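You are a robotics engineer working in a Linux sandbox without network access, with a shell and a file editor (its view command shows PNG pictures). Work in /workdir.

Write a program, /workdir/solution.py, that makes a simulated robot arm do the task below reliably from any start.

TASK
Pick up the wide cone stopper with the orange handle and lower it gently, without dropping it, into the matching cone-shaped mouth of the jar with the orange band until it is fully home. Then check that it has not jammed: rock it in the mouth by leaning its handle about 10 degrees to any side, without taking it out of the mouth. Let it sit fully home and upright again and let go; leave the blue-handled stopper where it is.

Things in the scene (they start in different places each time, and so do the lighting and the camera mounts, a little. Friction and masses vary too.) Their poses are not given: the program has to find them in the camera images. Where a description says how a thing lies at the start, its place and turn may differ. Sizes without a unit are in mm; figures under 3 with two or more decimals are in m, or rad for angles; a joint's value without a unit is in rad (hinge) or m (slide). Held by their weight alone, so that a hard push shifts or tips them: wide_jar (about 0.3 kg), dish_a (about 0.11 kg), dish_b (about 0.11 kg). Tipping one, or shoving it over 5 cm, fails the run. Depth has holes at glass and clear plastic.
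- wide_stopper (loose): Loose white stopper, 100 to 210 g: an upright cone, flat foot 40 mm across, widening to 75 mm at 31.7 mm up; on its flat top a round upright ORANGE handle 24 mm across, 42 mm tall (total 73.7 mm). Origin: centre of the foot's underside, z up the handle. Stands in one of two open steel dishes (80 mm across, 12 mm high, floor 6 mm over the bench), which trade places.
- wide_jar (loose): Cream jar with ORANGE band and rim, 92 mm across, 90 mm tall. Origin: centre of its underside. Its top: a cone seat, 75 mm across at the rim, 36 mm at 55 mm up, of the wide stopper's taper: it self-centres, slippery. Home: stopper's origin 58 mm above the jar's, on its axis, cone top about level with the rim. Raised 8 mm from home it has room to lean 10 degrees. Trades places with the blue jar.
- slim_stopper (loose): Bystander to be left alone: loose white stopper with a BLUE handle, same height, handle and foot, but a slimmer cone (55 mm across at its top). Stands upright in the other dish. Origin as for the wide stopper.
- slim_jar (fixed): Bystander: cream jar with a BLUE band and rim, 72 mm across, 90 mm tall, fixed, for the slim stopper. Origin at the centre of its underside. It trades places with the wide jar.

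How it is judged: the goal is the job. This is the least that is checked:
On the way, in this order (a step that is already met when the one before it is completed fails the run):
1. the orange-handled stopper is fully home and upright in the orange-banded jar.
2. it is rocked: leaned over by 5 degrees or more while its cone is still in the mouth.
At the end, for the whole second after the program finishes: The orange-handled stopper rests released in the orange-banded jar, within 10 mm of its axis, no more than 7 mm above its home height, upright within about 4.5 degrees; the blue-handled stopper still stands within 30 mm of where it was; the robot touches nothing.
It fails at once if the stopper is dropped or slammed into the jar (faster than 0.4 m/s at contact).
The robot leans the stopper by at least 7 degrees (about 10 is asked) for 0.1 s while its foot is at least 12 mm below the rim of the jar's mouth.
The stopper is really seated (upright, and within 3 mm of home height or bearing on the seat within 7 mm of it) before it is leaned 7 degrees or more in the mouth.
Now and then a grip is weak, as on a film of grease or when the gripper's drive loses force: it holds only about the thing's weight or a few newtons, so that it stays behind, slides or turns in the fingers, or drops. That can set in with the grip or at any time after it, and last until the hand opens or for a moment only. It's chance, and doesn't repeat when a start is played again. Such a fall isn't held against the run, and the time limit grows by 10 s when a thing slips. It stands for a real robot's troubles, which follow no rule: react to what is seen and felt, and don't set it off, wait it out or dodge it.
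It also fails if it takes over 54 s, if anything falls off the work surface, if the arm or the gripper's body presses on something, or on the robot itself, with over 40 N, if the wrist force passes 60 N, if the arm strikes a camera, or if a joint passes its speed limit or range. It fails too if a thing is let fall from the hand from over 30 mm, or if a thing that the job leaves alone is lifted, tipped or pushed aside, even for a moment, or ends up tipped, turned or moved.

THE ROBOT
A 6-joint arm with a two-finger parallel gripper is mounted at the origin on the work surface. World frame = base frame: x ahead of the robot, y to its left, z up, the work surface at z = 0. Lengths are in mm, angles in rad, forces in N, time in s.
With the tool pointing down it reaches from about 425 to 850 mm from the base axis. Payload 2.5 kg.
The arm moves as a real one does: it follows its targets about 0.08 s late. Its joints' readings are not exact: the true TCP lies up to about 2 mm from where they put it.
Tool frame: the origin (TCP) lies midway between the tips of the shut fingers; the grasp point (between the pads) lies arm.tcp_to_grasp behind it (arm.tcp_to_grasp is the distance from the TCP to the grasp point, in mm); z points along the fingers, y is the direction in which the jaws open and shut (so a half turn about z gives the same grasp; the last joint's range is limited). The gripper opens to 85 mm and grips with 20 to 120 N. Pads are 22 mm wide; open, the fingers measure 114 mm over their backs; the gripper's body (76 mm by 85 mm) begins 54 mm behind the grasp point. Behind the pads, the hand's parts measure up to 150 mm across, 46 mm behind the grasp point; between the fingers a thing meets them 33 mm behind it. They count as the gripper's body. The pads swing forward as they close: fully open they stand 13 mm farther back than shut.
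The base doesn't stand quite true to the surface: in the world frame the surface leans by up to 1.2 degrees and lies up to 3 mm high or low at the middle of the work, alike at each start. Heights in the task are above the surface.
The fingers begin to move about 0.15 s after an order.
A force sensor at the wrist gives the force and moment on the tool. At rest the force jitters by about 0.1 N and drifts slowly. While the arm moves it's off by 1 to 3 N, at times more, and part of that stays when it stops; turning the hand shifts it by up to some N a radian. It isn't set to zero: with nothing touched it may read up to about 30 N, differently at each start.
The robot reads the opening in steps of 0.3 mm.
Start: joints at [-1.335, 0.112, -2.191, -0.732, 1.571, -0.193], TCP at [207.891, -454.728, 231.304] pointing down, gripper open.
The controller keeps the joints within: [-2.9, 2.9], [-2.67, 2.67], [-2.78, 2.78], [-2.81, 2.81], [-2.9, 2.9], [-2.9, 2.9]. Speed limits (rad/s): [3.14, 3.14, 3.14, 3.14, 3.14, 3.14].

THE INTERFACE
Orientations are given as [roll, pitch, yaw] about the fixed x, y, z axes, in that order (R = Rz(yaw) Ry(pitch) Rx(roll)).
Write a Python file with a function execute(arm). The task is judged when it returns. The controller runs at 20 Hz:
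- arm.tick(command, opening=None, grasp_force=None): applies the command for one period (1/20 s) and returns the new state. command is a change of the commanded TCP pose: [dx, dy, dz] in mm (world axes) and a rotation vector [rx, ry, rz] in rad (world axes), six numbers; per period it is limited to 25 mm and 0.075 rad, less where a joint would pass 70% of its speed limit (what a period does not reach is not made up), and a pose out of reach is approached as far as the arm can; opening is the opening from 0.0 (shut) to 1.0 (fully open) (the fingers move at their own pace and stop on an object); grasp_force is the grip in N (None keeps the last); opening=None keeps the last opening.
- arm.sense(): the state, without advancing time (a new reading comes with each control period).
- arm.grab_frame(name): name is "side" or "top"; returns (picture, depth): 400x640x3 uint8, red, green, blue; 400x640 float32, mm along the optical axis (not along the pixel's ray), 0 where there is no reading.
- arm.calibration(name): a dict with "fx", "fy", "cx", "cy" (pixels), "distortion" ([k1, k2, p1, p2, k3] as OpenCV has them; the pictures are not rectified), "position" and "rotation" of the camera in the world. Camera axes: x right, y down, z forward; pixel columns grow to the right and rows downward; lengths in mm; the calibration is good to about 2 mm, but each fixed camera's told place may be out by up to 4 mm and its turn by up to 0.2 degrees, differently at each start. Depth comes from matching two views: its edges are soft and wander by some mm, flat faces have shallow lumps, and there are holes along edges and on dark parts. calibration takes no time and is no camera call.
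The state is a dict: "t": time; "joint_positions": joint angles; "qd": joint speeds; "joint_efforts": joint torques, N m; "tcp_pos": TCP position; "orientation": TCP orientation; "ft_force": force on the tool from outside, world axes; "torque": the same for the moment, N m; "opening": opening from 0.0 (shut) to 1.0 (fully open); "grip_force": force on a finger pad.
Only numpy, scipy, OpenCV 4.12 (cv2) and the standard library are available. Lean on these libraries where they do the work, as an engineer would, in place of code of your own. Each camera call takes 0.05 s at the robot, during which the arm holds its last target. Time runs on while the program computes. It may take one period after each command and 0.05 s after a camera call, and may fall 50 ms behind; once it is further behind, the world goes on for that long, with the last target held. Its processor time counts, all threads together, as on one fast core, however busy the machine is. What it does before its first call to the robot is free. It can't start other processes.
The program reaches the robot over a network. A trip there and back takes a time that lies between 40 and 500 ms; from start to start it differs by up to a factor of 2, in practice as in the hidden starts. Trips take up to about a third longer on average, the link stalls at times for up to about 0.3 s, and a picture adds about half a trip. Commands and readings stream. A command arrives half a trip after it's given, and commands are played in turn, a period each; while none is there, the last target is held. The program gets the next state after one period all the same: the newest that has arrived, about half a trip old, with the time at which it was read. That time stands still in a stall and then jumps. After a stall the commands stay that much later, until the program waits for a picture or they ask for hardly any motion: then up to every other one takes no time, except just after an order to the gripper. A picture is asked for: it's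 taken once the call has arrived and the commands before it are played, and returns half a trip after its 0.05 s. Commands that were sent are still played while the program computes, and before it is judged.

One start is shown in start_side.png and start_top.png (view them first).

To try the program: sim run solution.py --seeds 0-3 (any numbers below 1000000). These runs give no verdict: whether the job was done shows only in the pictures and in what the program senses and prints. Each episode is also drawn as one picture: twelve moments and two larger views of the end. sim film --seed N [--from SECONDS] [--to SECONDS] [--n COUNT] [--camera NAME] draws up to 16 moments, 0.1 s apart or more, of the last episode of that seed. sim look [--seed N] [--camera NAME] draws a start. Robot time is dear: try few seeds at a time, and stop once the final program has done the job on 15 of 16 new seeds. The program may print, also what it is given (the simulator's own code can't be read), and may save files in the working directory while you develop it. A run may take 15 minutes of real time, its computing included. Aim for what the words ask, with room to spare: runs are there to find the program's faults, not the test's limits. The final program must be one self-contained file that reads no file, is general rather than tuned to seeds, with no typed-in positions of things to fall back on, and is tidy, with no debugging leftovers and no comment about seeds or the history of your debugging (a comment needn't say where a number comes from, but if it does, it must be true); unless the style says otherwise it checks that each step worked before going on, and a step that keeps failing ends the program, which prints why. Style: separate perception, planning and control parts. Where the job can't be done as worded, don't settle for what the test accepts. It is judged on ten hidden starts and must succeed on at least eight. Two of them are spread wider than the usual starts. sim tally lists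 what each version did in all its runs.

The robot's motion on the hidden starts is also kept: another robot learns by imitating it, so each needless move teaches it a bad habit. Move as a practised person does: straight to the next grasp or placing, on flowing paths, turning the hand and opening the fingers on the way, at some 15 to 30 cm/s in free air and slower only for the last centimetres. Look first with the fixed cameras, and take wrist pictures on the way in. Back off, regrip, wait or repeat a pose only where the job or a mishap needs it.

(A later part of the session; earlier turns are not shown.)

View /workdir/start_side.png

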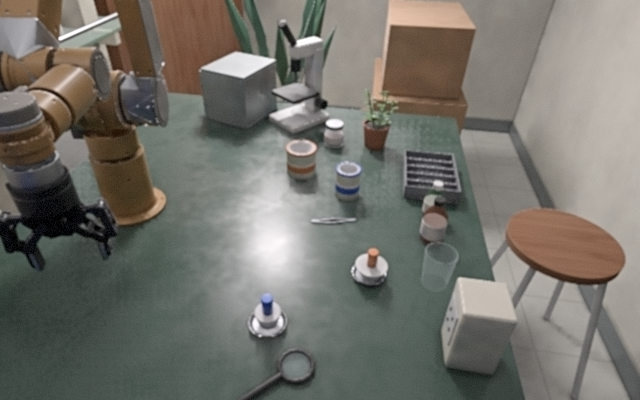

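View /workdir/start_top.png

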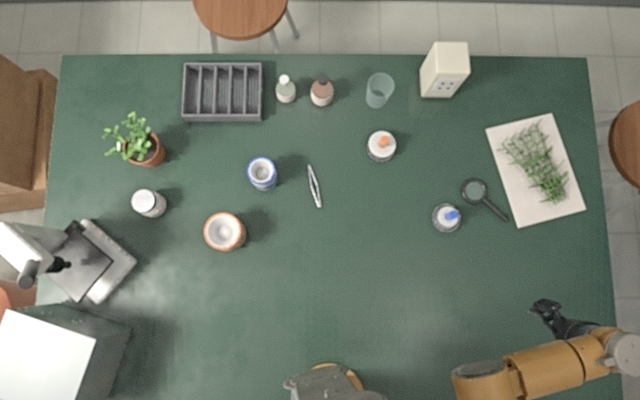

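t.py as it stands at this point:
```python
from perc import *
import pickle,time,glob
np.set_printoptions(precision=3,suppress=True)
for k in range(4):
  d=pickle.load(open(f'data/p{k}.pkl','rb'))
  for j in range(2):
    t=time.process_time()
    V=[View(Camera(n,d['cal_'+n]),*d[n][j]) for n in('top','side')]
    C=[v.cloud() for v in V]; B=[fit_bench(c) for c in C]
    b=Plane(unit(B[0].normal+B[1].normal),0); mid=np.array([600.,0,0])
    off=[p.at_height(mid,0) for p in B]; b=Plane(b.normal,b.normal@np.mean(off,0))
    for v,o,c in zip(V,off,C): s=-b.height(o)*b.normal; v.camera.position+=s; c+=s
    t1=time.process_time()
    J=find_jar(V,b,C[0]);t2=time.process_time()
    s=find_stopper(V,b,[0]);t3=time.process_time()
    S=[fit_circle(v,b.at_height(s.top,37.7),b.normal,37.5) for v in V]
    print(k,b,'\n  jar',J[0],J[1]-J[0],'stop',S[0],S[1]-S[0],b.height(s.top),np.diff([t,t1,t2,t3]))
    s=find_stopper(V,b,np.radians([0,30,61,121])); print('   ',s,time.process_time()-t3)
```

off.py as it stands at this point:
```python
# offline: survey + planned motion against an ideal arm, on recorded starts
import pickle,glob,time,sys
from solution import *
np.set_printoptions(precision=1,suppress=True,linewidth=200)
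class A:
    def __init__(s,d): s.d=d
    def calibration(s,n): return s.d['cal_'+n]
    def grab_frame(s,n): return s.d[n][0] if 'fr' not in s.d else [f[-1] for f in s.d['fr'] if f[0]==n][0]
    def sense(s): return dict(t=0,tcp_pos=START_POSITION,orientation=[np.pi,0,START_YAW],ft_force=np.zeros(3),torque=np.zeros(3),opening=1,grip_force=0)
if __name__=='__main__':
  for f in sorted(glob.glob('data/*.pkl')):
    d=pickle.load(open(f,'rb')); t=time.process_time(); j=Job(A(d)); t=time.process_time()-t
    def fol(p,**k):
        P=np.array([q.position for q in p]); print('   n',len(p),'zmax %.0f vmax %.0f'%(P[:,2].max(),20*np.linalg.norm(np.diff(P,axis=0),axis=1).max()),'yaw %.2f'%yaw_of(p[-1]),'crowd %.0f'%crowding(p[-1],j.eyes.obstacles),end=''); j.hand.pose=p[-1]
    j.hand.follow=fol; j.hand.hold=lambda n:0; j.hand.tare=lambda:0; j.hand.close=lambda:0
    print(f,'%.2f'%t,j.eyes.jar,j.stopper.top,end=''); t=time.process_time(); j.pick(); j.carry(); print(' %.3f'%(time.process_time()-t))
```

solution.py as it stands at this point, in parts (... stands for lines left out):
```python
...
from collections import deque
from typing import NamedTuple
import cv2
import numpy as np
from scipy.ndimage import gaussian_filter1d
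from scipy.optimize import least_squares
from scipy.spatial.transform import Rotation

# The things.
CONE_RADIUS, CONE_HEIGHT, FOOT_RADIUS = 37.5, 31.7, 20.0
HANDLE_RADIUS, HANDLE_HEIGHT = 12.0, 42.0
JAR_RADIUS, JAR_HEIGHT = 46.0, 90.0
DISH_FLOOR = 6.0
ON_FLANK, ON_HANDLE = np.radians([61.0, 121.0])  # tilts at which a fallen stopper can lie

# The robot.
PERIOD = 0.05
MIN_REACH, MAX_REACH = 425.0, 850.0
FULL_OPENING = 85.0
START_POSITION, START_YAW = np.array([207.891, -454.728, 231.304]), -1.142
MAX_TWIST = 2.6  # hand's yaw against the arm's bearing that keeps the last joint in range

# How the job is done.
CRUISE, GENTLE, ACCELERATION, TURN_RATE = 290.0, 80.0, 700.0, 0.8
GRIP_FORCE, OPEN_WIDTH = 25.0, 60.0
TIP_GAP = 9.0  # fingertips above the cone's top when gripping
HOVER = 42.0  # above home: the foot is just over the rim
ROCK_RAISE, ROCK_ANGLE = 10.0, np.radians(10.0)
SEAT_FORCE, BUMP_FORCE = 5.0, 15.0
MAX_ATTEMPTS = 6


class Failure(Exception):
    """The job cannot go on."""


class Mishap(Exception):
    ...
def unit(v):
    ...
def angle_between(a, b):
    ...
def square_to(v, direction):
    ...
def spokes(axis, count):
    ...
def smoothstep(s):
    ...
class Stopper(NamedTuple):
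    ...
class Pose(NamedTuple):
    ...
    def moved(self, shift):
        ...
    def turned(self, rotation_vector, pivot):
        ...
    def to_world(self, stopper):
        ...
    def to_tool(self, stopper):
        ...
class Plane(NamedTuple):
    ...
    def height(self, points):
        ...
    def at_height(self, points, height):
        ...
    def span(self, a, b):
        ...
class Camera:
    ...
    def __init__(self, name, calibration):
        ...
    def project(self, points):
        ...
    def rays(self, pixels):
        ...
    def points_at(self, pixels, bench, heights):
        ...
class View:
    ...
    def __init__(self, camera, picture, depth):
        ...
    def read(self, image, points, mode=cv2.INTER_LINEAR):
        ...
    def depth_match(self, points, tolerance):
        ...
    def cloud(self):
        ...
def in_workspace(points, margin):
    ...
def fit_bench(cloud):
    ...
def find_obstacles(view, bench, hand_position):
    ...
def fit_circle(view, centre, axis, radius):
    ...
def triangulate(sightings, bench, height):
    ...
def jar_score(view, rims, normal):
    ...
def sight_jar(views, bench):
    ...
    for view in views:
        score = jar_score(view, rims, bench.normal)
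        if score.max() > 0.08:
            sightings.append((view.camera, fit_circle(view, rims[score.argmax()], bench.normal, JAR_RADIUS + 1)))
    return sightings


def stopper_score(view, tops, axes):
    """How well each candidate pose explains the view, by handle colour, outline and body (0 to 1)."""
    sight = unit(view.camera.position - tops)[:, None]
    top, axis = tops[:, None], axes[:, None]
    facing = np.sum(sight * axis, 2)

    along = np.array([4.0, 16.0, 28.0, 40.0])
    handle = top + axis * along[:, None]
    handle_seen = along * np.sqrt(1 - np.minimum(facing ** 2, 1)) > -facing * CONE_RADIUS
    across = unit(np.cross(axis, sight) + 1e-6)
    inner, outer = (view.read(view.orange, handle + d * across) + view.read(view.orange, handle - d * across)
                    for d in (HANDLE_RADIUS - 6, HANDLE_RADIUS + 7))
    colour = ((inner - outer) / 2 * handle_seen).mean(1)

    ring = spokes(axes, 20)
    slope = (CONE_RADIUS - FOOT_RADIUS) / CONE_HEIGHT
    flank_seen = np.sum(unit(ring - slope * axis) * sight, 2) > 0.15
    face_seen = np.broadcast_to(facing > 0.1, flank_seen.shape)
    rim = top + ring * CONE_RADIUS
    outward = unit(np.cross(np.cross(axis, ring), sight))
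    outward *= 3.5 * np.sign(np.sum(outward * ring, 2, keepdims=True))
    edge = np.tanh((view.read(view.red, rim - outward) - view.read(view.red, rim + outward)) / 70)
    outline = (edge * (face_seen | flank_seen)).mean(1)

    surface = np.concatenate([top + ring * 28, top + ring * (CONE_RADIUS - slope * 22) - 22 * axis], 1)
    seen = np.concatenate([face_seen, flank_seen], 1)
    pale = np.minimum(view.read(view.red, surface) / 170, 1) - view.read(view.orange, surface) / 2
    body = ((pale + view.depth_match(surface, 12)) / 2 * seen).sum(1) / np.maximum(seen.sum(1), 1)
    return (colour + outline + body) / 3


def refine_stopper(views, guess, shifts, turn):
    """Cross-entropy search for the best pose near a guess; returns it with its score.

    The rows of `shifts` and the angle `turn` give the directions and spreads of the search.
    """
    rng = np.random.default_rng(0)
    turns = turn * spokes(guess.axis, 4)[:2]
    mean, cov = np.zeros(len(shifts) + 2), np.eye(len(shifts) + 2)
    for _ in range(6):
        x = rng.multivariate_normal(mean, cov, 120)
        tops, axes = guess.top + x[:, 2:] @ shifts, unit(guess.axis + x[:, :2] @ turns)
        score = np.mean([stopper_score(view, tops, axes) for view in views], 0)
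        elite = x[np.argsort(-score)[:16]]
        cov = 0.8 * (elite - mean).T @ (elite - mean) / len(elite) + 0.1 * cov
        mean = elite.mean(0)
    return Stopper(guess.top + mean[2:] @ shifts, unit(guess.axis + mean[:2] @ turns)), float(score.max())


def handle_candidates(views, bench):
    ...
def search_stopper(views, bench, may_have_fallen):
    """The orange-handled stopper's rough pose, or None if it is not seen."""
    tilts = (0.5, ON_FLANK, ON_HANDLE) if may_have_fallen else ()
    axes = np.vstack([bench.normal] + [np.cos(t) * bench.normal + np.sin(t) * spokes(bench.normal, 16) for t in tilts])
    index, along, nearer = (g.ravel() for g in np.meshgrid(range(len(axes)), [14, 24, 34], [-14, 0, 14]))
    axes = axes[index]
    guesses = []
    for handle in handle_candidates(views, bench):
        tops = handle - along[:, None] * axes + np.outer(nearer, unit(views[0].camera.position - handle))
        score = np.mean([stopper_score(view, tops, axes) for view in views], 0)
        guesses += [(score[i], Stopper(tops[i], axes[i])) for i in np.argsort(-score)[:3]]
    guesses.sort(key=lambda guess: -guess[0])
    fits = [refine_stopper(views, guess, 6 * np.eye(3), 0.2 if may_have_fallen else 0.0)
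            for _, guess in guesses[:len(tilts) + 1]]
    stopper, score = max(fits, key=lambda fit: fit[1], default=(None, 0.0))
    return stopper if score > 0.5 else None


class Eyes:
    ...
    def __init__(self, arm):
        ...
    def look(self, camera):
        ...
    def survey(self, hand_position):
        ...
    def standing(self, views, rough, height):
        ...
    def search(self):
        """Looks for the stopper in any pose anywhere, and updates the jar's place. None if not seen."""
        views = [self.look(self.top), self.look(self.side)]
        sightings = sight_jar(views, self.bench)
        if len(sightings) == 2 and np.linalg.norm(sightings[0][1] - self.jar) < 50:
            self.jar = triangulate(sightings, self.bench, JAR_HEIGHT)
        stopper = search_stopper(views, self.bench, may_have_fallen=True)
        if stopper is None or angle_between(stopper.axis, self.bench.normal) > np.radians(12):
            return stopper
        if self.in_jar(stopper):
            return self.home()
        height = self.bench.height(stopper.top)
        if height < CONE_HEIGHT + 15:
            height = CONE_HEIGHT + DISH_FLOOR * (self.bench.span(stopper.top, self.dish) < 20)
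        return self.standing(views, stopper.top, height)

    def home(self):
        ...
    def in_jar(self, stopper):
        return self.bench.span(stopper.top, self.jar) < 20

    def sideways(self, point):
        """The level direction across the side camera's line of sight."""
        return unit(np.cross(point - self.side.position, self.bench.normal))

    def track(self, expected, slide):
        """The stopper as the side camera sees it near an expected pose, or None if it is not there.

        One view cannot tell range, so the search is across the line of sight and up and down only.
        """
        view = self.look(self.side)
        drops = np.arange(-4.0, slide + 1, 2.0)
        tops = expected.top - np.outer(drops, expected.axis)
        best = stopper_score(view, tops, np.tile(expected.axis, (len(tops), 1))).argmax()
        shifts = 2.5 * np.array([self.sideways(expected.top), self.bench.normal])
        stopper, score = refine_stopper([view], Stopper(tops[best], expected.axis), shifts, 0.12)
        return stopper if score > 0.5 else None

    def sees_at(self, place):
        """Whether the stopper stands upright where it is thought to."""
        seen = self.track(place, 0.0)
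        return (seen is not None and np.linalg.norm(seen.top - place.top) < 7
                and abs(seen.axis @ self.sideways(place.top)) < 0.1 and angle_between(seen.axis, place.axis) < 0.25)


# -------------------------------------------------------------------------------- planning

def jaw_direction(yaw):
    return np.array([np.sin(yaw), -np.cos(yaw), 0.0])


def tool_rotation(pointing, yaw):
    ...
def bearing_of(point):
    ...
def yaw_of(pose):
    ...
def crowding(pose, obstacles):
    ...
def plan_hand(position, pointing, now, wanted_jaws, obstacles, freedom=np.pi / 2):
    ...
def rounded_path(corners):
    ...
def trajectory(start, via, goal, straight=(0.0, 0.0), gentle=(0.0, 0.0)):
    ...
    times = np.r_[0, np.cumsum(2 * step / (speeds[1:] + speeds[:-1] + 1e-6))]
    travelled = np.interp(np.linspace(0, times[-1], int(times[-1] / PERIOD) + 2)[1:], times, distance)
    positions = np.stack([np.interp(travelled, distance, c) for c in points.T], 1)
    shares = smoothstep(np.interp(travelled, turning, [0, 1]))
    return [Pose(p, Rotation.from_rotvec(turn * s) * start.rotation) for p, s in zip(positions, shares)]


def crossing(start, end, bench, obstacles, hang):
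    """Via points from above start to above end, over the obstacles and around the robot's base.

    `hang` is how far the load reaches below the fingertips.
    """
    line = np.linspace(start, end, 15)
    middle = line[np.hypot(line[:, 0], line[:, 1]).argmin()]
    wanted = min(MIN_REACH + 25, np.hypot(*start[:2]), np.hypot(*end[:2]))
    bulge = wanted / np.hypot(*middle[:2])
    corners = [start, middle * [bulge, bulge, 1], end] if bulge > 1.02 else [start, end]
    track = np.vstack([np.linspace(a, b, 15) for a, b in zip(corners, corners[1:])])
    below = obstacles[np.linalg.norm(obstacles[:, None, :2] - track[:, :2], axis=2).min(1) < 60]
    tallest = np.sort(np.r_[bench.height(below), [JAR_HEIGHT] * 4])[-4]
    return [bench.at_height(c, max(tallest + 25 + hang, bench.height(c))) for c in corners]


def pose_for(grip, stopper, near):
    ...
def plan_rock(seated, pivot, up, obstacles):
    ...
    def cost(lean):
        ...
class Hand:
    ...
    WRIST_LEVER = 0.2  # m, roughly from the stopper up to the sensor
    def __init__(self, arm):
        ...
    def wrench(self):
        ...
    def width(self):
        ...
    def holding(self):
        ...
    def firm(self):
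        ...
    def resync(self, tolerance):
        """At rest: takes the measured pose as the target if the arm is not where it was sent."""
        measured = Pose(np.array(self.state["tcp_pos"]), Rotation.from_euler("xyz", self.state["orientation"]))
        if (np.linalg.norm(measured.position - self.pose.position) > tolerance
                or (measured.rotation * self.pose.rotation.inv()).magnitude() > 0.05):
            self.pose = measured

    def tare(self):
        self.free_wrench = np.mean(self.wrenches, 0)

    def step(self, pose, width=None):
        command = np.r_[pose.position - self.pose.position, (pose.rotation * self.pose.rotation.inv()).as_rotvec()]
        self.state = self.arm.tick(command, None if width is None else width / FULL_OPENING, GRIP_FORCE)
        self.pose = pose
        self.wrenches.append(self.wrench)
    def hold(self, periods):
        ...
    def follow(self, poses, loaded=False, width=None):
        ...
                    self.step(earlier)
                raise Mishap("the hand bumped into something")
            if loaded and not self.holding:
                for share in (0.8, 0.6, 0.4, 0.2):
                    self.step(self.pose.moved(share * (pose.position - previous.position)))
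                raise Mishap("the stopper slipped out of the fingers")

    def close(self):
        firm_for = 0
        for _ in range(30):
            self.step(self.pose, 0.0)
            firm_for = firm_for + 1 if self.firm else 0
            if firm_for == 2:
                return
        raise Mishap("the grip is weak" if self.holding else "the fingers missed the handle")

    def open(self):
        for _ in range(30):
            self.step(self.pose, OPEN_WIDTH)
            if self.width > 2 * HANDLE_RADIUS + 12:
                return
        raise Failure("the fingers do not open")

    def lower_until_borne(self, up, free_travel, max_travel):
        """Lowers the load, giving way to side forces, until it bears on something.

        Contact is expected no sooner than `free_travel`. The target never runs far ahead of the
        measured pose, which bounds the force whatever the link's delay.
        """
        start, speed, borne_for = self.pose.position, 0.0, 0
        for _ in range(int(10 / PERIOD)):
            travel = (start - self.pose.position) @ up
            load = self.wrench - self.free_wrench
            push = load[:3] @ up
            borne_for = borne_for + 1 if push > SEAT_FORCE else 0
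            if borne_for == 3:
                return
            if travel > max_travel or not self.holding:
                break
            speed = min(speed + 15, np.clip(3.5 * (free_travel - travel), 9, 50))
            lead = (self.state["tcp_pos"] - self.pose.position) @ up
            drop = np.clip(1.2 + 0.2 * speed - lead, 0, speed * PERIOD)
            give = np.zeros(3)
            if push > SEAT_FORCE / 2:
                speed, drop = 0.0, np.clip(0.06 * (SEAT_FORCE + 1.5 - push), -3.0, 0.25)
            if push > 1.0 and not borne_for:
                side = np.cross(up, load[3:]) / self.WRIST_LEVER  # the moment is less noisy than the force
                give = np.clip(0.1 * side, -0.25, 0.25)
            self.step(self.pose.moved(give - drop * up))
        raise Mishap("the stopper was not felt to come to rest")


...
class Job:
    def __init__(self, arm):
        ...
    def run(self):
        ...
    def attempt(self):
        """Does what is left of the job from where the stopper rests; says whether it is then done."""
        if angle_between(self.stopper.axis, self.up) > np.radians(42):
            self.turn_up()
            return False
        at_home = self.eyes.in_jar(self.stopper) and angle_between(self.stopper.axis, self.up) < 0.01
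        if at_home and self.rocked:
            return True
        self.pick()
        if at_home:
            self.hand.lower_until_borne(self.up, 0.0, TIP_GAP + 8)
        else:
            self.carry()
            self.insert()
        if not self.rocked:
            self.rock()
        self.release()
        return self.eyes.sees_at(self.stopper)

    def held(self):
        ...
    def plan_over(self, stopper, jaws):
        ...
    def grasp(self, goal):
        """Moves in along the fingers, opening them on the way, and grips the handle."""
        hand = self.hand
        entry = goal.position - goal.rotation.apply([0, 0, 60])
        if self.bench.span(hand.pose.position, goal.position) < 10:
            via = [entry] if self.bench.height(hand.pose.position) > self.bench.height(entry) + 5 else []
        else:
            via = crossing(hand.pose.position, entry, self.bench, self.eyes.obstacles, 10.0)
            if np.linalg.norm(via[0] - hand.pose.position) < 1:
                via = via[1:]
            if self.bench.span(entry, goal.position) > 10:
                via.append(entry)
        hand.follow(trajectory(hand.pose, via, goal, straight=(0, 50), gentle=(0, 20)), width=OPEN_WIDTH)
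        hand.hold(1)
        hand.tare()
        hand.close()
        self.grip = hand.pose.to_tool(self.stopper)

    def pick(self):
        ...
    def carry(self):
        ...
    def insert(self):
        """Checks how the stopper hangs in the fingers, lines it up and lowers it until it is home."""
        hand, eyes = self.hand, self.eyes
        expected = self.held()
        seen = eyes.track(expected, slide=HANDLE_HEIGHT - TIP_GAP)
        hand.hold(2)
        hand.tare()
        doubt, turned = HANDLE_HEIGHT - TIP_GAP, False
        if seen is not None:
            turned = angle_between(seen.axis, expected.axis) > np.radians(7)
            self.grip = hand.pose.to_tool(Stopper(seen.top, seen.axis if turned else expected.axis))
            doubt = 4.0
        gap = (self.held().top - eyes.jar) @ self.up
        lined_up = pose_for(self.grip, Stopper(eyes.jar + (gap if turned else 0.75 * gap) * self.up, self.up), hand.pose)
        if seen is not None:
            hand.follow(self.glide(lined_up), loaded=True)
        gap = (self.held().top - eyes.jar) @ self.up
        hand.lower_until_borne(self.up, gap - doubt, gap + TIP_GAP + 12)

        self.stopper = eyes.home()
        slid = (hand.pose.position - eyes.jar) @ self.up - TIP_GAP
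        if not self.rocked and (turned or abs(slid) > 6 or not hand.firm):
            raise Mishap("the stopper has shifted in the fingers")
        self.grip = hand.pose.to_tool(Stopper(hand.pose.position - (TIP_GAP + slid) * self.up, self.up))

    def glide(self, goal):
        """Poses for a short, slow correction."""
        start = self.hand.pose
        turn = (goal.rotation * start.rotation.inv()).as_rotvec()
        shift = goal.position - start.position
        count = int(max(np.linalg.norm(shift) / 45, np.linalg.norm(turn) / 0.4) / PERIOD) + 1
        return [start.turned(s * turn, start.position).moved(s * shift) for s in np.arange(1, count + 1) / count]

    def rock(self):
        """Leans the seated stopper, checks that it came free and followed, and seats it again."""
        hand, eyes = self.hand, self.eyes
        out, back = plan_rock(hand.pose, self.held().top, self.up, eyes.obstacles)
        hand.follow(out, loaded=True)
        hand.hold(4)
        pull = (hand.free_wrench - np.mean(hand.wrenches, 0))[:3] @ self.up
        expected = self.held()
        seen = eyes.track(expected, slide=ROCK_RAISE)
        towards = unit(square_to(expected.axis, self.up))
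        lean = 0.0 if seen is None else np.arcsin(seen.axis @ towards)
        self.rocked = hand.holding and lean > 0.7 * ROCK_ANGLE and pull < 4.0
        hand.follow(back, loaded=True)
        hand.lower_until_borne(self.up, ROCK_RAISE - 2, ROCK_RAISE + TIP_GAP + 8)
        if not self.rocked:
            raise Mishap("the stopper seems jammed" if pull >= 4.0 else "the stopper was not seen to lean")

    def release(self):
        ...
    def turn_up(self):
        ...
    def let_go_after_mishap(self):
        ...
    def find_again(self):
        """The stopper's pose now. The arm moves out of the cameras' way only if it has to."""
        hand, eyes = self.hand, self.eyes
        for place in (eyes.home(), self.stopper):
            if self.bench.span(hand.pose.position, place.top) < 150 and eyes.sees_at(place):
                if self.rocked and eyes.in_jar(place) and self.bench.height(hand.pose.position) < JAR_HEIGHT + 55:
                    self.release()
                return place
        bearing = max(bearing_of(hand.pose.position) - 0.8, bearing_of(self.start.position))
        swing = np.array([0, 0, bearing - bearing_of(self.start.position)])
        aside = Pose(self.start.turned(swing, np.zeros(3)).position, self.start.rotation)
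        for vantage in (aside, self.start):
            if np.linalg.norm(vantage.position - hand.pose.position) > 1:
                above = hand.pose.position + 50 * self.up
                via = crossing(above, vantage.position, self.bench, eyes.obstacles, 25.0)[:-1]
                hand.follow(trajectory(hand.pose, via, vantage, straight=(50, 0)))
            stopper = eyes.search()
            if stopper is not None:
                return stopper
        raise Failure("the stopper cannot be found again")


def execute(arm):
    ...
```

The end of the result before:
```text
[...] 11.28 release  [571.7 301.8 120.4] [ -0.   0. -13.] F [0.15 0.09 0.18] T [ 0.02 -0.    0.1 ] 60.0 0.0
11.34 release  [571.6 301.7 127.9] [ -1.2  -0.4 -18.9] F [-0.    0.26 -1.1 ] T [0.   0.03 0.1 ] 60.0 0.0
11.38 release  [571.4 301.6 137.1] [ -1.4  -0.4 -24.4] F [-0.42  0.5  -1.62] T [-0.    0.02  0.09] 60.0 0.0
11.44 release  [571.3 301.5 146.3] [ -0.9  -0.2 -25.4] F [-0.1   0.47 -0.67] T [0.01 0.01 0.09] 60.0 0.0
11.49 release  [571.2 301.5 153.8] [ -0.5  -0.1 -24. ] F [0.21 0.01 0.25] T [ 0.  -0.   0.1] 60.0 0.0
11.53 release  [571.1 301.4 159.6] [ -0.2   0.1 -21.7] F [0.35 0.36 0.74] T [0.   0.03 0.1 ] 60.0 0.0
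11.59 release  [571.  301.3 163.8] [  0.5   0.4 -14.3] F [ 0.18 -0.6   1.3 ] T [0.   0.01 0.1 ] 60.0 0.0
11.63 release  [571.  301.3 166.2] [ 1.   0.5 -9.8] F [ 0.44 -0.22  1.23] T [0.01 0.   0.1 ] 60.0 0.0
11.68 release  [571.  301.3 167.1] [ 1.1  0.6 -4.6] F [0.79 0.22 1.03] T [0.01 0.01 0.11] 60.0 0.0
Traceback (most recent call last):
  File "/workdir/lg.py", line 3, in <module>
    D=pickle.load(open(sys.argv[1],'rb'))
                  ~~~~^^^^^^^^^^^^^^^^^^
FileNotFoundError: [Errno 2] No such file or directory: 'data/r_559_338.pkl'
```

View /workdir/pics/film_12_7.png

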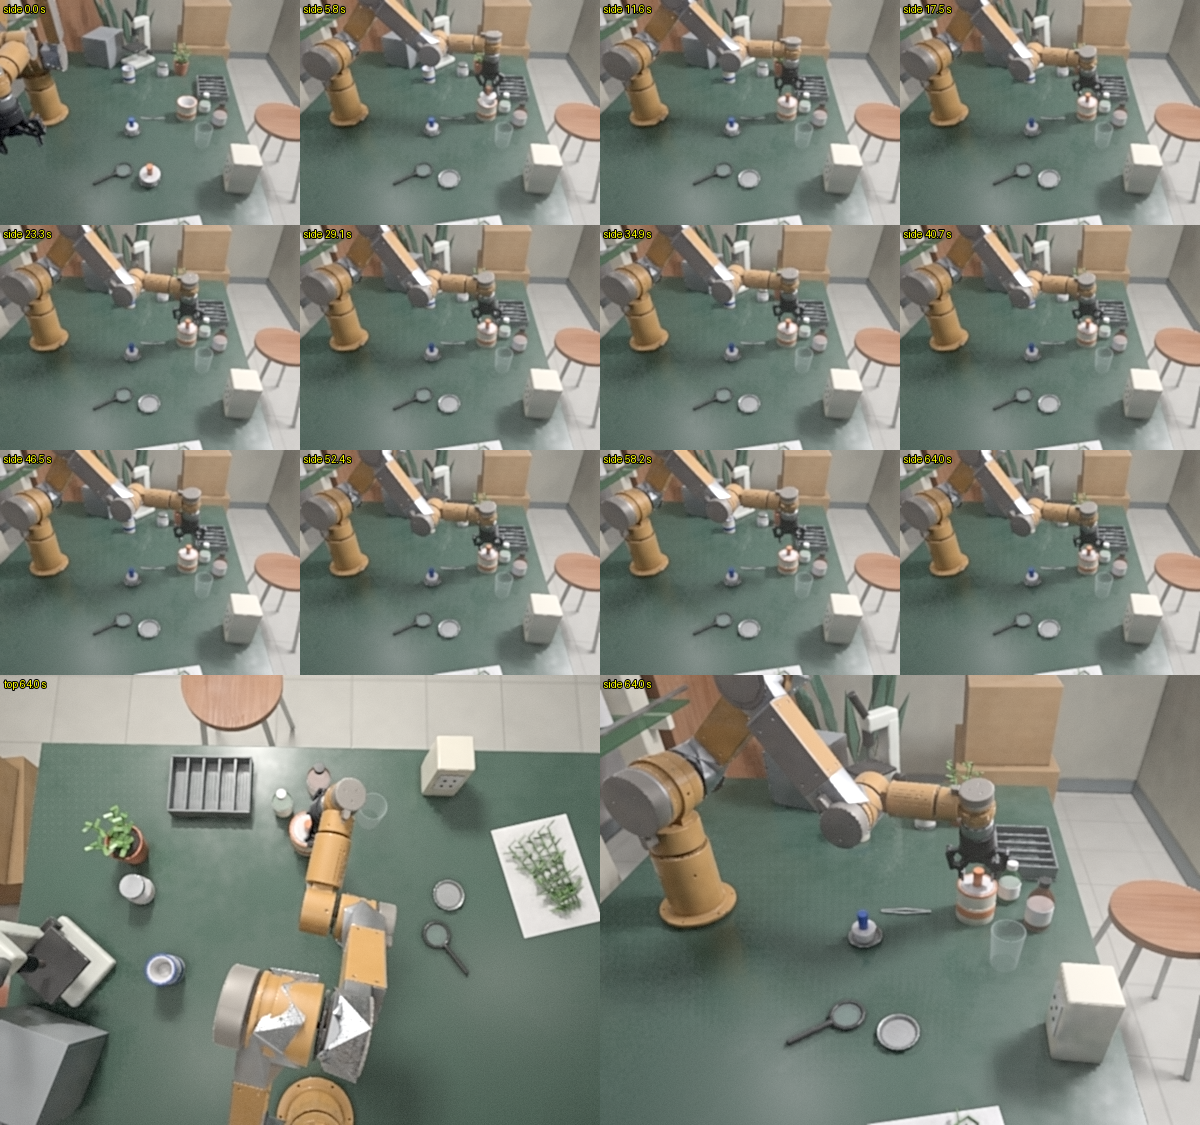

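```bash
cd /workdir; python3 - <<'E'
s=open('solution.py').read()
def rep(a,b):
    global s
    assert s.count(a)==1,(s.count(a),a); s=s.replace(a,b)
rep('''def stopper_score(view, tops, axes):
    """How well each candidate pose explains the view, by handle colour, outline and body (0 to 1)."""''',
'''def stopper_score(view, tops, axes, outline_radius=CONE_RADIUS):
    """How well each candidate pose explains the view, by handle colour, outline and body (0 to 1)."""''')
rep("rim = top + ring * CONE_RADIUS","rim = top + ring * outline_radius")
rep("def refine_stopper(views, guess, shifts, turn):","def refine_stopper(views, guess, shifts, turn, outline_radius=CONE_RADIUS):")
rep('''        score = np.mean([stopper_score(view, tops, axes) for view in views], 0)
        elite''','''        score = np.mean([stopper_score(view, tops, axes, outline_radius) for view in views], 0)
        elite''')
open('solution.py','w').write(s)
E
cat > t.py <<'E'
from solution import *
import pickle,glob
np.set_printoptions(precision=1,suppress=True,linewidth=200)
for f in sorted(glob.glob('data/r_*')):
    D=pickle.load(open(f,'rb')); c=Camera('side',D['cal_side']); c.position=D['side']; n=D['b'][0]; jar=D['jar']
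    side=unit(np.cross(jar-c.position,n)); sh=2.5*np.array([side,n]); print(f)
    empty=View(c,*D['fr'][1][2])
    for i,e,tag in D['tr']:
        V=View(c,*D['fr'][i][2]); e=Stopper(*e); out=''
        for v,g,r in ((V,e,37.5),(empty,e,37.5),(V,Stopper(jar,n),46),(empty,Stopper(jar,n),46)):
            s,sc=refine_stopper([v],g,sh,.12,r); out+=' | %.2f %s %s'%(sc,s.top-g.top,np.degrees(s.axis-n)[:2])
        print('  %-10s'%tag,out)
    L=[l for l in D['log'] if l['tag']=='insert']; T=np.array([l['torque'] for l in L]); F=np.array([l['ft_force'] for l in L])
    print('   T', (T[-12:,:2]-T[:3,:2].mean(0)).T*10, F[-12:,2]-F[:3,2].mean())
E
python3 t.py
```

```text
data/r_424_246.pkl
  insert      | 0.72 [-3.3 -0.8 -0.1] [1.8 0.3] | 0.17 [-7.8 -2.  -3.8] [18.4  7.8] | 0.37 [-0.6 -0.2  2.5] [ 0.8 -4. ] | 0.44 [ 0.2  0.1 -1.3] [-0.7 -2.2]
  rock        | 0.63 [-4.6 -1.2  0.9] [10.7 -0.1] | 0.34 [ 7.9  2.1 -3. ] [18.3  3.9] | 0.61 [ 0.  -0.   3.7] [ 6.6 -5.2] | 0.44 [ 0.2  0.1 -1.3] [-0.7 -2.2]
  release     | 0.63 [0.8 0.2 0.6] [  3.  -11.5] | 0.38 [-0.5 -0.1 -0.4] [  4.8 -18.2] | 0.69 [ 1.3  0.3 -0.7] [-0.1  0.4] | 0.44 [ 0.2  0.1 -1.3] [-0.7 -2.2]
   T [[ 0.  -0.   0.7  1.6  1.5  1.4  1.3  1.6  1.5  1.   0.4 -0.2]
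 [ 0.  -0.   0.6  2.   1.8  1.8  1.8  1.7  1.9  4.7  5.6  7.5]] [-0.  -0.2  0.3  0.9  0.9  1.3  1.2  1.3  1.3  4.9  7.7 10.5]
data/r_559_265.pkl
  insert      | 0.67 [-0.4 -0.  -0.6] [-1.6  0.8] | 0.24 [ -6.5  -0.6 -14.8] [-26.8   9.9] | 0.41 [-0.2 -0.1  3.6] [ 0.1 -3.3] | 0.45 [ 0.4  0.  -0. ] [ 0.7 -1.2]
  rock        | 0.58 [-3.1 -0.3 -3. ] [11.5  3.6] | 0.36 [11.9  1.4  0.7] [16.   6.8] | 0.62 [-1.1 -0.2  2.1] [ 5.8 -4. ] | 0.45 [ 0.4  0.  -0. ] [ 0.7 -1.2]
  release     | 0.63 [1.3 0.1 0.9] [  1.6 -17.9] | 0.39 [5.1 0.6 0.5] [  3.9 -18.3] | 0.69 [ 0.5  0.1 -0.6] [0.2 0.2] | 0.45 [ 0.4  0.  -0. ] [ 0.7 -1.2]
  find_again  | 0.63 [1.5 0.2 2. ] [  1.1 -18.6] | 0.39 [5.1 0.6 0.5] [  3.9 -18.3] | 0.69 [ 0.4  0.1 -1.6] [0.1 0.5] | 0.45 [ 0.4  0.  -0. ] [ 0.7 -1.2]
  find_again  | 0.63 [ 1.6  0.2 -0.7] [  0.4 -14.7] | 0.39 [5.1 0.6 0.5] [  3.9 -18.3] | 0.69 [ 0.5  0.1 -2.5] [-0.3  0.6] | 0.45 [ 0.4  0.  -0. ] [ 0.7 -1.2]
   T [[ 0.1 -0.   0.1  1.1  1.8  2.7  2.4  2.3  2.7  1.5  1.1  0.4]
 [ 0.1  0.1  0.   0.   0.3  0.6  0.3 -0.1  0.1  5.   6.2  8.1]] [ 0.3  0.2  0.7  0.7  1.   1.4  1.4  1.3  2.   5.3  8.2 10.9]
data/r_597_218.pkl
  insert      | 0.65 [-1.9 -0.  -4.2] [ 0.6 -0.6] | 0.34 [14.   0.6 -0.4] [ -7.3 -18. ] | 0.35 [ 0.1 -0.   1.1] [ 1.3 -3.3] | 0.47 [ 2.   0.1 -2. ] [4.3 0.2]
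  rock        | 0.58 [ 0.5  0.  -1.5] [-8.9 -2.5] | 0.43 [5.6 0.2 2.5] [ 8.1 11.6] | 0.58 [-0.8 -0.1  6.9] [-9.1  7.6] | 0.47 [ 2.   0.1 -2. ] [4.3 0.2]
  release     | 0.53 [3.4 0.1 0.9] [-0.9 -8.9] | 0.44 [8.3 0.3 2.7] [10.4 -7.4] | 0.60 [2.8 0.1 1.5] [1.2 0.4] | 0.47 [ 2.   0.1 -2. ] [4.3 0.2]
   T [[-0.   0.   0.   0.1  0.2  0.3  0.4 -0.  -0.1 -0.4 -0.8 -0.4]
 [ 1.6  1.7  1.6  1.7  1.7  1.7  1.7  2.6  3.3  3.5  4.1  3.7]] [1.2 1.3 1.2 1.  1.1 1.2 1.4 2.6 4.2 5.2 6.3 7.2]
data/r_611_82.pkl
  insert      | 0.73 [-0.9 -0.1 -1.4] [ 0.7 -1.3] | 0.21 [-19.2  -1.2 -22.6] [12.4 -1. ] | 0.35 [-3.9 -0.4  9.2] [  6.8 -11.9] | 0.45 [-0.2 -0.  -0. ] [ 0.8 -1.5]
  rock        | 0.66 [0.8 0.  1.2] [-10.4  -2.8] | 0.36 [10.   0.7  3.4] [10.3  7.6] | 0.59 [0.7 0.  3.1] [-5.3 -6.5] | 0.45 [-0.2 -0.  -0. ] [ 0.8 -1.5]
  release     | 0.65 [2.4 0.2 1. ] [ -1.2 -12.6] | 0.39 [8.1 0.6 1.3] [  9.3 -12. ] | 0.70 [1.5 0.1 0.7] [ 0.8 -1.3] | 0.45 [-0.2 -0.  -0. ] [ 0.8 -1.5]
   T [[-0.   0.   0.  -0.  -0.4 -0.3 -0.1 -0.1 -0.5 -1.2 -1.5 -1.9]
 [ 0.1  0.1  0.   0.2  2.9  2.7  2.9  2.9  3.1  4.9  4.4  5.4]] [0.  0.6 0.4 0.4 1.6 1.7 1.9 1.7 2.1 4.5 4.7 6.3]
data/r_613_121.pkl
  insert      | 0.67 [-0.2  0.  -2.1] [-0.   2.3] | 0.19 [15.4 -0.6  0.4] [-19.8   9.5] | 0.41 [-0.7 -0.   2.7] [ 0.1 -2.7] | 0.43 [ 0.  -0.   0.3] [ 0.2 -2.3]
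  rock        | 0.59 [ 0.1  0.  -1.6] [10.   1.1] | 0.33 [ 8.9 -0.4  5.9] [ 9.6 12.5] | 0.64 [-0.1 -0.   2.3] [ 4.9 -5.4] | 0.43 [ 0.  -0.   0.3] [ 0.2 -2.3]
  release     | 0.64 [ 0.5 -0.1  4.9] [  0.2 -23.3] | 0.35 [ 3.9 -0.1 -0.3] [  2.6 -20. ] | 0.71 [ 1.8 -0.  -1.4] [-1.8 -0.3] | 0.43 [ 0.  -0.   0.3] [ 0.2 -2.3]
  find_again  | 0.61 [ 2.3 -0.1 -1.6] [ -2.6 -14.2] | 0.35 [ 3.9 -0.1 -0.3] [  2.6 -20. ] | 0.71 [ 2.2 -0.1 -1.9] [-1.8  0.1] | 0.43 [ 0.  -0.   0.3] [ 0.2 -2.3]
  find_again  | 0.63 [ 0.9 -0.1  5.3] [ -0.7 -28.6] | 0.35 [ 3.9 -0.1 -0.3] [  2.6 -20. ] | 0.71 [ 1.8 -0.  -1.4] [-0.8  0. ] | 0.43 [ 0.  -0.   0.3] [ 0.2 -2.3]
   T [[ 0.   0.2  0.2  0.2  0.3  0.2  0.2  0.4  0.6  0.9  0.7  0.8]
 [-0.1  1.3  2.9  2.7  2.6  2.7  2.9  3.2  3.2  5.   4.8  5. ]] [0.  0.9 1.7 1.9 1.5 1.8 1.7 2.2 2.5 4.8 5.  5.6]
```

```bash
cd /workdir; python3 - <<'E'
s=open('solution.py').read()
def rep(a,b):
    global s
    assert s.count(a)==1,(s.count(a),a); s=s.replace(a,b)
def between(a,b,new):
    global s
    i=s.index(a); j=s.index(b,i); s=s[:i]+new+s[j:]
between('def stopper_score','    ring = spokes(axes, 20)','''def handle_score(view, tops, axes):
    """For each candidate pose, how much more orange the handle is than what lies beside it (up to 1)."""
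    sight = unit(view.camera.position - tops)[:, None]
    top, axis = tops[:, None], axes[:, None]
    facing = np.sum(sight * axis, 2)
    along = np.array([4.0, 16.0, 28.0, 40.0])
    handle = top + axis * along[:, None]
    seen = along * np.sqrt(1 - np.minimum(facing ** 2, 1)) > -facing * CONE_RADIUS
    across = unit(np.cross(axis, sight) + 1e-6)
    inner, outer = (view.read(view.orange, handle + d * across) + view.read(view.orange, handle - d * across)
                    for d in (HANDLE_RADIUS - 6, HANDLE_RADIUS + 7))
    return ((inner - outer) / 2 * seen).mean(1)


def stopper_score(view, tops, axes, outline_radius=CONE_RADIUS):
    """How well each candidate pose explains the view, by handle, outline and pale body (up to 1).

    At home the stopper's top is flush with the rim, and the outline to look for is the jar's.
    """
    sight = unit(view.camera.position - tops)[:, None]
    top, axis = tops[:, None], axes[:, None]
''')
rep("np.broadcast_to(facing > 0.1,","np.broadcast_to(np.sum(sight * axis, 2) > 0.1,")
rep("return (colour + outline + body) / 3","return (handle_score(view, tops, axes) + outline + body) / 3")
between('        stopper = search_stopper(views, self.bench, may_have_fallen=True)','        height = self.bench.height(stopper.top)','''        if self.matches(views, self.home()):
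            return self.home()
        stopper = search_stopper(views, self.bench, may_have_fallen=True)
        if stopper is None or angle_between(stopper.axis, self.bench.normal) > np.radians(12):
            return stopper
        if self.in_jar(stopper):
            return self.home()
''')
between('    def track(self','# -------------------------------------------------------------------------------- planning','''    def fit_near(self, views, guess, outline_radius):
        """The stopper near a guess, or None. The side camera cannot tell range, so that is not searched."""
        shifts = 2.5 * np.array([self.sideways(guess.top), self.bench.normal])
        stopper, score = refine_stopper(views, guess, shifts, 0.12, outline_radius)
        handle = min(handle_score(view, stopper.top[None], stopper.axis[None])[0] for view in views)
        return stopper if score > 0.45 and handle > 0.2 else None

    def track(self, expected, slide):
        """The held stopper as the side camera sees it, up to `slide` below the expected pose; or None."""
        view = self.look(self.side)
        tops = expected.top - np.outer(np.arange(-4.0, slide + 1, 2.0), expected.axis)
        best = stopper_score(view, tops, np.tile(expected.axis, (len(tops), 1))).argmax()
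        return self.fit_near([view], Stopper(tops[best], expected.axis), CONE_RADIUS)

    def matches(self, views, place):
        """Whether the views show the stopper resting at the given place."""
        seen = self.fit_near(views, place, JAR_RADIUS if self.in_jar(place) else CONE_RADIUS)
        return (seen is not None and np.linalg.norm(seen.top - place.top) < 8
                and angle_between(seen.axis, place.axis) < np.radians(7))

    def sees_at(self, place):
        return self.matches([self.look(self.side)], place)


''')
rep('''def crossing(''','''def glide(start, goal):
    """One pose per period for a short, slow correction."""
    turn, shift = (goal.rotation * start.rotation.inv()).as_rotvec(), goal.position - start.position
    count = int(max(np.linalg.norm(shift) / 45, np.linalg.norm(turn) / 0.5) / PERIOD) + 1
    return [start.turned(s * turn, start.position).moved(s * shift) for s in smoothstep(np.arange(1, count + 1) / count)]


def crossing(''')
between('    def glide(self','    def rock(self','')
between('    def close(self)','    def open(self)','''    def close(self):
        closed_for = 0
        for _ in range(40):
            self.step(self.pose, 0.0)
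            closed_for = closed_for + 1 if self.width < 2 * HANDLE_RADIUS + 4 else 0
            if closed_for >= 3 and self.firm:
                return
            if closed_for >= 8:
                break
        raise Mishap("the grip is weak" if self.holding else "the fingers missed the handle")

''')
rep("def lower_until_borne(self, up, free_travel, max_travel):","def lower_until_borne(self, up, free_travel, max_travel, line_up=np.zeros(3)):")
rep('''Contact is expected no sooner than `free_travel`. The target never runs far ahead of the
        measured pose, which bounds the force whatever the link's delay.''','''Contact is expected no sooner than `free_travel`; the sideways shift `line_up` is made on the
        way. The target never runs far ahead of the measured pose, which limits the force when the
        link stalls.''')
rep('''            give = np.zeros(3)
''','''            give = 0.3 * line_up
            line_up = line_up - give
''')
rep("np.clip(3.5 * (free_travel - travel), 9, 50)","np.clip(4 * (free_travel - travel), 9, 55)")
between('        entry = goal.position','        hand.hold(1)','''        entry = goal.position - goal.rotation.apply([0, 0, 60])
        offset = goal.rotation.inv().apply(hand.pose.position - goal.position)
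        if np.hypot(*offset[:2]) > 10:
            via = crossing(hand.pose.position, entry, self.bench, self.eyes.obstacles, 10.0)
            via = [p for p in via if np.linalg.norm(p - hand.pose.position) > 1 and np.linalg.norm(p - entry) > 1]
            if self.bench.span(entry, goal.position) > 10 or not via or self.bench.span(via[-1], entry) > 1:
                via.append(entry)
        else:
            via = []
        if np.linalg.norm(offset) < 20:
            hand.follow(glide(hand.pose, goal), width=OPEN_WIDTH)
        else:
            hand.follow(trajectory(hand.pose, via, goal, straight=(0, 50), gentle=(0, 20)), width=OPEN_WIDTH)
''')
between('        gap = (self.held().top - eyes.jar) @ self.up\n        lined_up','        self.stopper = eyes.home()','''        gap = (self.held().top - eyes.jar) @ self.up
        lined_up = pose_for(self.grip, Stopper(eyes.jar + gap * self.up, self.up), hand.pose)
        if turned:
            hand.follow(glide(hand.pose, lined_up), loaded=True)
        hand.lower_until_borne(self.up, gap - doubt, gap + TIP_GAP + 12, lined_up.position - hand.pose.position)

''')
rep('''        hand.follow(out, loaded=True)
''','''        width = hand.width
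        hand.follow(out, loaded=True)
''')
rep('''        self.rocked = hand.holding and lean > 0.7 * ROCK_ANGLE and pull < 4.0
''','''        # Pads that stay shut on the handle give it their own lean; the picture is the coarser check.
        self.rocked = abs(hand.width - width) < 1.5 and lean > ROCK_ANGLE / 2 and pull < JAM_FORCE
''')
rep("if pull >= 4.0 else","if pull >= JAM_FORCE else")
rep("SEAT_FORCE, BUMP_FORCE = 5.0, 15.0","SEAT_FORCE, BUMP_FORCE = 5.0, 15.0\nJAM_FORCE = 2.2  # most of the jar's weight hanging on the raised stopper")
rep('''                if self.rocked and eyes.in_jar(place) and self.bench.height(hand.pose.position) < JAR_HEIGHT + 55:
                    self.release()
''','')
rep('''        if at_home and self.rocked:
            return True
''','''        if at_home and self.rocked:
            if np.linalg.norm(self.hand.pose.position - self.stopper.top) < HANDLE_HEIGHT + 10:
                self.release()
            return True
''')
open('solution.py','w').write(s)
h=open('harness.txt').read()
i=h.index("_wrap(Eyes,'track'"); j=h.index('def _sv')
h=h[:i]+'''_wrap(Eyes,'fit_near',lambda s,r,V,e,rad:print('  near',_T[0],rad,'%.2f'%_sc[0],None if r is None else ('h %.2f'%handle_score(V[-1],r.top[None],r.axis[None])[0],r.top-e.top,np.degrees(r.axis-s.bench.normal)[:2])) or _D.setdefault('tr',[]).append((len(_D['fr'])-1,tuple(e),_T[0])))
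'''+h[j:]
h=h.replace("    except Exception: print(_tb.format_exc())","    except BaseException: print(_tb.format_exc()[-600:])")
open('harness.txt','w').write(h)
E
cat > t.py <<'E'
from solution import *
import pickle,glob
np.set_printoptions(precision=1,suppress=True,linewidth=200)
for f in sorted(glob.glob('data/r_*')):
    D=pickle.load(open(f,'rb')); c=Camera('side',D['cal_side']); c.position=D['side']; n=D['b'][0]; jar=D['jar']
    side=unit(np.cross(jar-c.position,n)); sh=2.5*np.array([side,n]); out=''
    empty=View(c,*D['fr'][1][2])
    def q(v,g,r):
        s,sc=refine_stopper([v],g,sh,.12,r); return ' %.2f/%.2f'%(sc,handle_score(v,s.top[None],s.axis[None])[0])
    for i,e,tag in D['tr'][:3]: out+=' '+tag+q(View(c,*D['fr'][i][2]),Stopper(*e),46 if tag=='release' else 37.5)
    print(f,out,'| empty jar',q(empty,Stopper(jar,n),46),'dish',q(empty,Stopper(D['top'],n),37.5),'empty dish',q(View(c,*D['fr'][2][2]),Stopper(D['top'],n),37.5))
E
python3 t.py; OMP_NUM_THREADS=1 python3 off.py
```

```text
data/r_424_246.pkl  insert 0.72/0.82 rock 0.63/0.81 release 0.69/0.79 | empty jar  0.44/-0.01 dish  0.82/0.86 empty dish  0.43/0.00
data/r_559_265.pkl  insert 0.67/0.76 rock 0.58/0.71 release 0.69/0.68 | empty jar  0.45/-0.01 dish  0.74/0.55 empty dish  0.32/0.00
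data/r_597_218.pkl  insert 0.65/0.70 rock 0.58/0.68 release 0.60/0.48 | empty jar  0.47/0.04 dish  0.85/0.86 empty dish  0.39/0.00
data/r_611_82.pkl  insert 0.73/0.82 rock 0.66/0.76 release 0.70/0.70 | empty jar  0.45/0.00 dish  0.82/0.87 empty dish  0.36/-0.00
data/r_613_121.pkl  insert 0.67/0.81 rock 0.59/0.80 release 0.71/0.72 | empty jar  0.43/-0.02 dish  0.70/0.71 empty dish  0.50/0.00
data/e_496_272.pkl 0.12 [565.6 110.1  93.4] [ 496.5 -272.5   33.8]   n 41 zmax 231 vmax 283 yaw -1.49 crowd 0   n 44 zmax 163 vmax 288 yaw -1.49 crowd 0 0.015
data/e_514_85.pkl 0.09 [672.7 214.9  95. ] [514.1 -85.6  36. ]   n 50 zmax 231 vmax 286 yaw -1.57 crowd 0   n 41 zmax 164 vmax 285 yaw -1.57 crowd 0 0.012
data/p0.pkl 0.09 [476.1  64.   88.1] [ 535.2 -209.3   32.4]   n 45 zmax 231 vmax 288 yaw -1.38 crowd 0   n 37 zmax 160 vmax 285 yaw -1.38 crowd 0 0.012
data/p1.pkl 0.09 [708.1 141.6  93.7] [ 489.6 -154.8   33.7]   n 45 zmax 231 vmax 288 yaw -1.62 crowd 0   n 43 zmax 163 vmax 284 yaw -1.62 crowd 0 0.012
data/p2.pkl 0.09 [534.2 374.3  97.9] [ 444.3 -330.3   33.8]   n 36 zmax 231 vmax 285 yaw -1.47 crowd 2   n 66 zmax 168 vmax 289 yaw -1.47 crowd 0 0.013
data/p3.pkl 0.09 [552.2 118.7  89.4] [ 533.6 -224.1   33.8]   n 44 zmax 231 vmax 289 yaw -1.48 crowd 0   n 41 zmax 160 vmax 286 yaw -1.48 crowd 0 0.011
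data/r_424_246.pkl 0.08 [405.4 114.4  95.7] [ 424.1 -246.2   38.3]   n 38 zmax 231 vmax 286 yaw -1.32 crowd 0   n 43 zmax 167 vmax 283 yaw -1.32 crowd 0 0.013
data/r_559_265.pkl 0.10 [558.9 121.5  92.6] [ 559.9 -265.7   33.8]   n 44 zmax 231 vmax 289 yaw -1.45 crowd 0   n 44 zmax 160 vmax 286 yaw -1.45 crowd 0 0.015
data/r_597_218.pkl 0.09 [624.3 310.   96.3] [ 597.9 -218.8   36.7]   n 48 zmax 231 vmax 288 yaw -1.53 crowd 0   n 54 zmax 167 vmax 287 yaw -1.53 crowd 0 0.010
data/r_611_82.pkl 0.08 [571.9 302.1  94.5] [611.9 -82.4  38.6]   n 54 zmax 231 vmax 290 yaw -1.50 crowd 0   n 44 zmax 165 vmax 286 yaw -1.50 crowd 0 0.011
data/r_613_121.pkl 0.07 [709.4  70.4  92.2] [ 613.8 -121.1   35.6]   n 53 zmax 231 vmax 286 yaw -1.61 crowd 0   n 32 zmax 160 vmax 285 yaw -1.61 crowd 0 0.010
```

```bash
cd /workdir; python3 - <<'E'
s=open('solution.py').read()
def rep(a,b):
    global s
    assert s.count(a)==1,(s.count(a),a); s=s.replace(a,b)
rep('''    def tare(self):
        self.free_wrench = np.mean(self.wrenches, 0)
''','''    def tare(self, weight_to_come=0.0):
        """Notes what the sensor reads while the load hangs free."""
        self.free_wrench = np.mean(self.wrenches, 0) - [0, 0, weight_to_come, 0, 0, 0]
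''')
rep('''        hand.hold(1)
        hand.tare()
        hand.close()''','''        hand.hold(1)
        hand.tare(STOPPER_WEIGHT)
        hand.close()''')
rep("DISH_FLOOR = 6.0\n","DISH_FLOOR = 6.0\nSTOPPER_WEIGHT = 1.5  # the middle of its range\n")
rep("JAM_FORCE = 2.2","JAM_FORCE = 2.4")
open('solution.py','w').write(s)
E
cat solution.py harness.txt > dev.py; sim run dev.py --seeds 7,12-17 2>&1 | grep -v drawn
```

```text
seed 7: ran (13.35 s)
  peaks (forces smoothed over 0.04 s; joint_speed as a share of its limit): {'wrist_N': 6.03, 'joint_speed': 0.32}
  printed:
      fit 0.85 [ 559.6 -339.3   34.9] 1.0
     jar [692.8  57.4  92.8] stopper [ 559.5 -338.3   33.5]
      near insert 37.5 0.68 ('h 0.70', array([-3.2,  0.2, -0.2]), array([2.4, 1.7]))
     7.8 insert tcp-jar z 7.5 
      near rock 37.5 0.61 ('h 0.73', array([-1.6,  0.1, -1.1]), array([-8. ,  0.5]))
     10.8 rock tcp-jar z 6.9 
     11.7 release tcp-jar z 66.9 
      near release 46.0 0.73 ('h 0.71', array([ 0.8, -0. , -0.2]), array([ 0.5, -1.9]))
    Done: the stopper was seated, rocked and left at home.
    /workdir/data/r_559_338.pkl
seed 12: ran (16.15 s)
  peaks (forces smoothed over 0.04 s; joint_speed as a share of its limit): {'wrist_N': 7.22, 'joint_speed': 0.36}
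  printed:
      fit 0.79 [478.1 -30.2  35.5] 1.0
     jar [594.3 175.9  91.6] stopper [478.3 -29.8  34.2]
    4.2 s: the stopper slipped out of the fingers
     4.9 let_go_after_mishap tcp-jar z 62.3 
      near find_again 37.5 0.83 ('h 0.90', array([-2.9, -0.6, -0.4]), array([ 2.8, -3.5]))
     4.9 find_again tcp-jar z 62.3 Stopper(top=array([478.3, -29.8,  34.2]), axis=array([-0., -0.,  1.]))
      near insert 37.5 0.74 ('h 0.83', array([-2.7, -0.1, -0.3]), array([-1.8, -3.4]))
     10.7 insert tcp-jar z 6.4 
      near rock 37.5 0.64 ('h 0.82', array([-1. , -0.1,  1.6]), array([ 6.5, -4.5]))
     13.7 rock tcp-jar z 6.4 
     14.7 release tcp-jar z 66.4 
      near release 46.0 0.72 ('h 0.76', array([1.7, 0.1, 0.5]), array([-0.9,  0.5]))
    Done: the stopper was seated, rocked and left at home.
    /workdir/data/r_478_29.pkl
seed 13: ran (18.33 s, 0.05 s of it while the program computed)
  peaks (forces smoothed over 0.04 s; joint_speed as a share of its limit): {'wrist_N': 10.5, 'joint_speed': 0.34}
  printed:
      fit 0.76 [ 627.5 -208.2   36.9] 1.0
     jar [410.2  96.1  91.6] stopper [ 627.7 -208.2   37.6]
      near insert 37.5 0.70 ('h 0.81', array([2.6, 0.6, 0.3]), array([1. , 0.1]))
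    9.2 s: the stopper has shifted in the fingers
     11.8 let_go_after_mishap tcp-jar z -2.5 
      near find_again 46.0 0.65 ('h 0.73', array([-0.9, -0.2, -2.1]), array([-0.1,  1.5]))
     11.8 find_again tcp-jar z -2.5 Stopper(top=array([410.2,  96.1,  91.6]), axis=array([-0., -0.,  1.]))
      near rock 37.5 0.65 ('h 0.74', array([-1.3, -0.3,  0.1]), array([10.9,  3.5]))
     16.0 rock tcp-jar z 8.3 
     16.9 release tcp-jar z 68.3 
      near release 46.0 0.72 ('h 0.75', array([ 0.9,  0.2, -0.3]), array([ 1.1, -1.3]))
    Done: the stopper was seated, rocked and left at home.
    /workdir/data/r_627_208.pkl
seed 14: ran (12.86 s)
  peaks (forces smoothed over 0.04 s; joint_speed as a share of its limit): {'wrist_N': 8.52, 'joint_speed': 0.36}
  printed:
      fit 0.84 [ 594.7 -160.6   34.3] 1.0
     jar [496.9  85.3  90.6] stopper [ 594.4 -161.4   36.4]
      near insert 37.5 0.76 ('h 0.87', array([-1.4, -0.2,  1.7]), array([-3.6, -0.2]))
     7.4 insert tcp-jar z 8.4 
      near rock 37.5 0.69 ('h 0.87', array([-1. , -0.2, -0.4]), array([-12.9,   2.1]))
     10.4 rock tcp-jar z 8.2 
     11.4 release tcp-jar z 68.2 
      near release 46.0 0.73 ('h 0.78', array([0.5, 0. , 2.7]), array([-0.9, -2.8]))
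    Done: the stopper was seated, rocked and left at home.
    /workdir/data/r_594_161.pkl
seed 15: ran (12.77 s)
  peaks (forces smoothed over 0.04 s; joint_speed as a share of its limit): {'wrist_N': 5.63, 'joint_speed': 0.42}
  printed:
      fit 0.85 [ 408.5 -162.    32.9] 1.0
     jar [588.7  81.4  92. ] stopper [ 408.8 -162.5   34.1]
      near insert 37.5 0.75 ('h 0.91', array([-2. , -0.1, -1.9]), array([-0.5,  2. ]))
     7.5 insert tcp-jar z 7.4 
      near rock 37.5 0.68 ('h 0.85', array([-1.3, -0.1,  0.2]), array([10.4,  1.1]))
     10.4 rock tcp-jar z 7.4 
     11.3 release tcp-jar z 67.4 
      near release 46.0 0.73 ('h 0.81', array([ 1.7,  0.1, -1.7]), array([-1.9,  2.7]))
    Done: the stopper was seated, rocked and left at home.
    /workdir/data/r_408_162.pkl
seed 16: ran (13.31 s)
  peaks (forces smoothed over 0.04 s; joint_speed as a share of its limit): {'wrist_N': 10.79, 'joint_speed': 0.28}
  printed:
      fit 0.85 [ 680.5 -127.9   35.5] 1.0
     jar [454.3 118.6  87. ] stopper [ 680.4 -127.6   34.6]
      near insert 37.5 0.75 ('h 0.85', array([-0.9, -0.2, -0.5]), array([ 0.4, -0.6]))
     7.9 insert tcp-jar z 8.9 
      near rock 37.5 0.64 ('h 0.86', array([-4.3, -1. ,  1.8]), array([12.5,  0.3]))
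     10.9 rock tcp-jar z 8.6 
     11.8 release tcp-jar z 68.6 
      near release 46.0 0.72 ('h 0.80', array([ 0.8,  0.2, -0.2]), array([-0.4,  0.5]))
    Done: the stopper was seated, rocked and left at home.
    /workdir/data/r_680_127.pkl
seed 17: ran (13.05 s, 0.05 s of it while the program computed)
  peaks (forces smoothed over 0.04 s; joint_speed as a share of its limit): {'wrist_N': 8.41, 'joint_speed': 0.36}
  printed:
      fit 0.79 [ 441.9 -143.7   30. ] 1.0
     jar [549.  162.   90.7] stopper [ 441.5 -143.3   32.5]
      near insert 37.5 0.66 ('h 0.78', array([-4. , -0.4, -0.4]), array([-0.5,  1.7]))
     7.7 insert tcp-jar z 7.1 
      near rock 37.5 0.62 ('h 0.76', array([-1.5, -0.2,  0.3]), array([-9. , -0.6]))
     10.6 rock tcp-jar z 7.3 
     11.6 release tcp-jar z 67.3 
      near release 46.0 0.70 ('h 0.75', array([2.2, 0.2, 0.8]), array([-1.1,  0.3]))
    Done: the stopper was seated, rocked and left at home.
    /workdir/data/r_441_143.pkl
7 run
```

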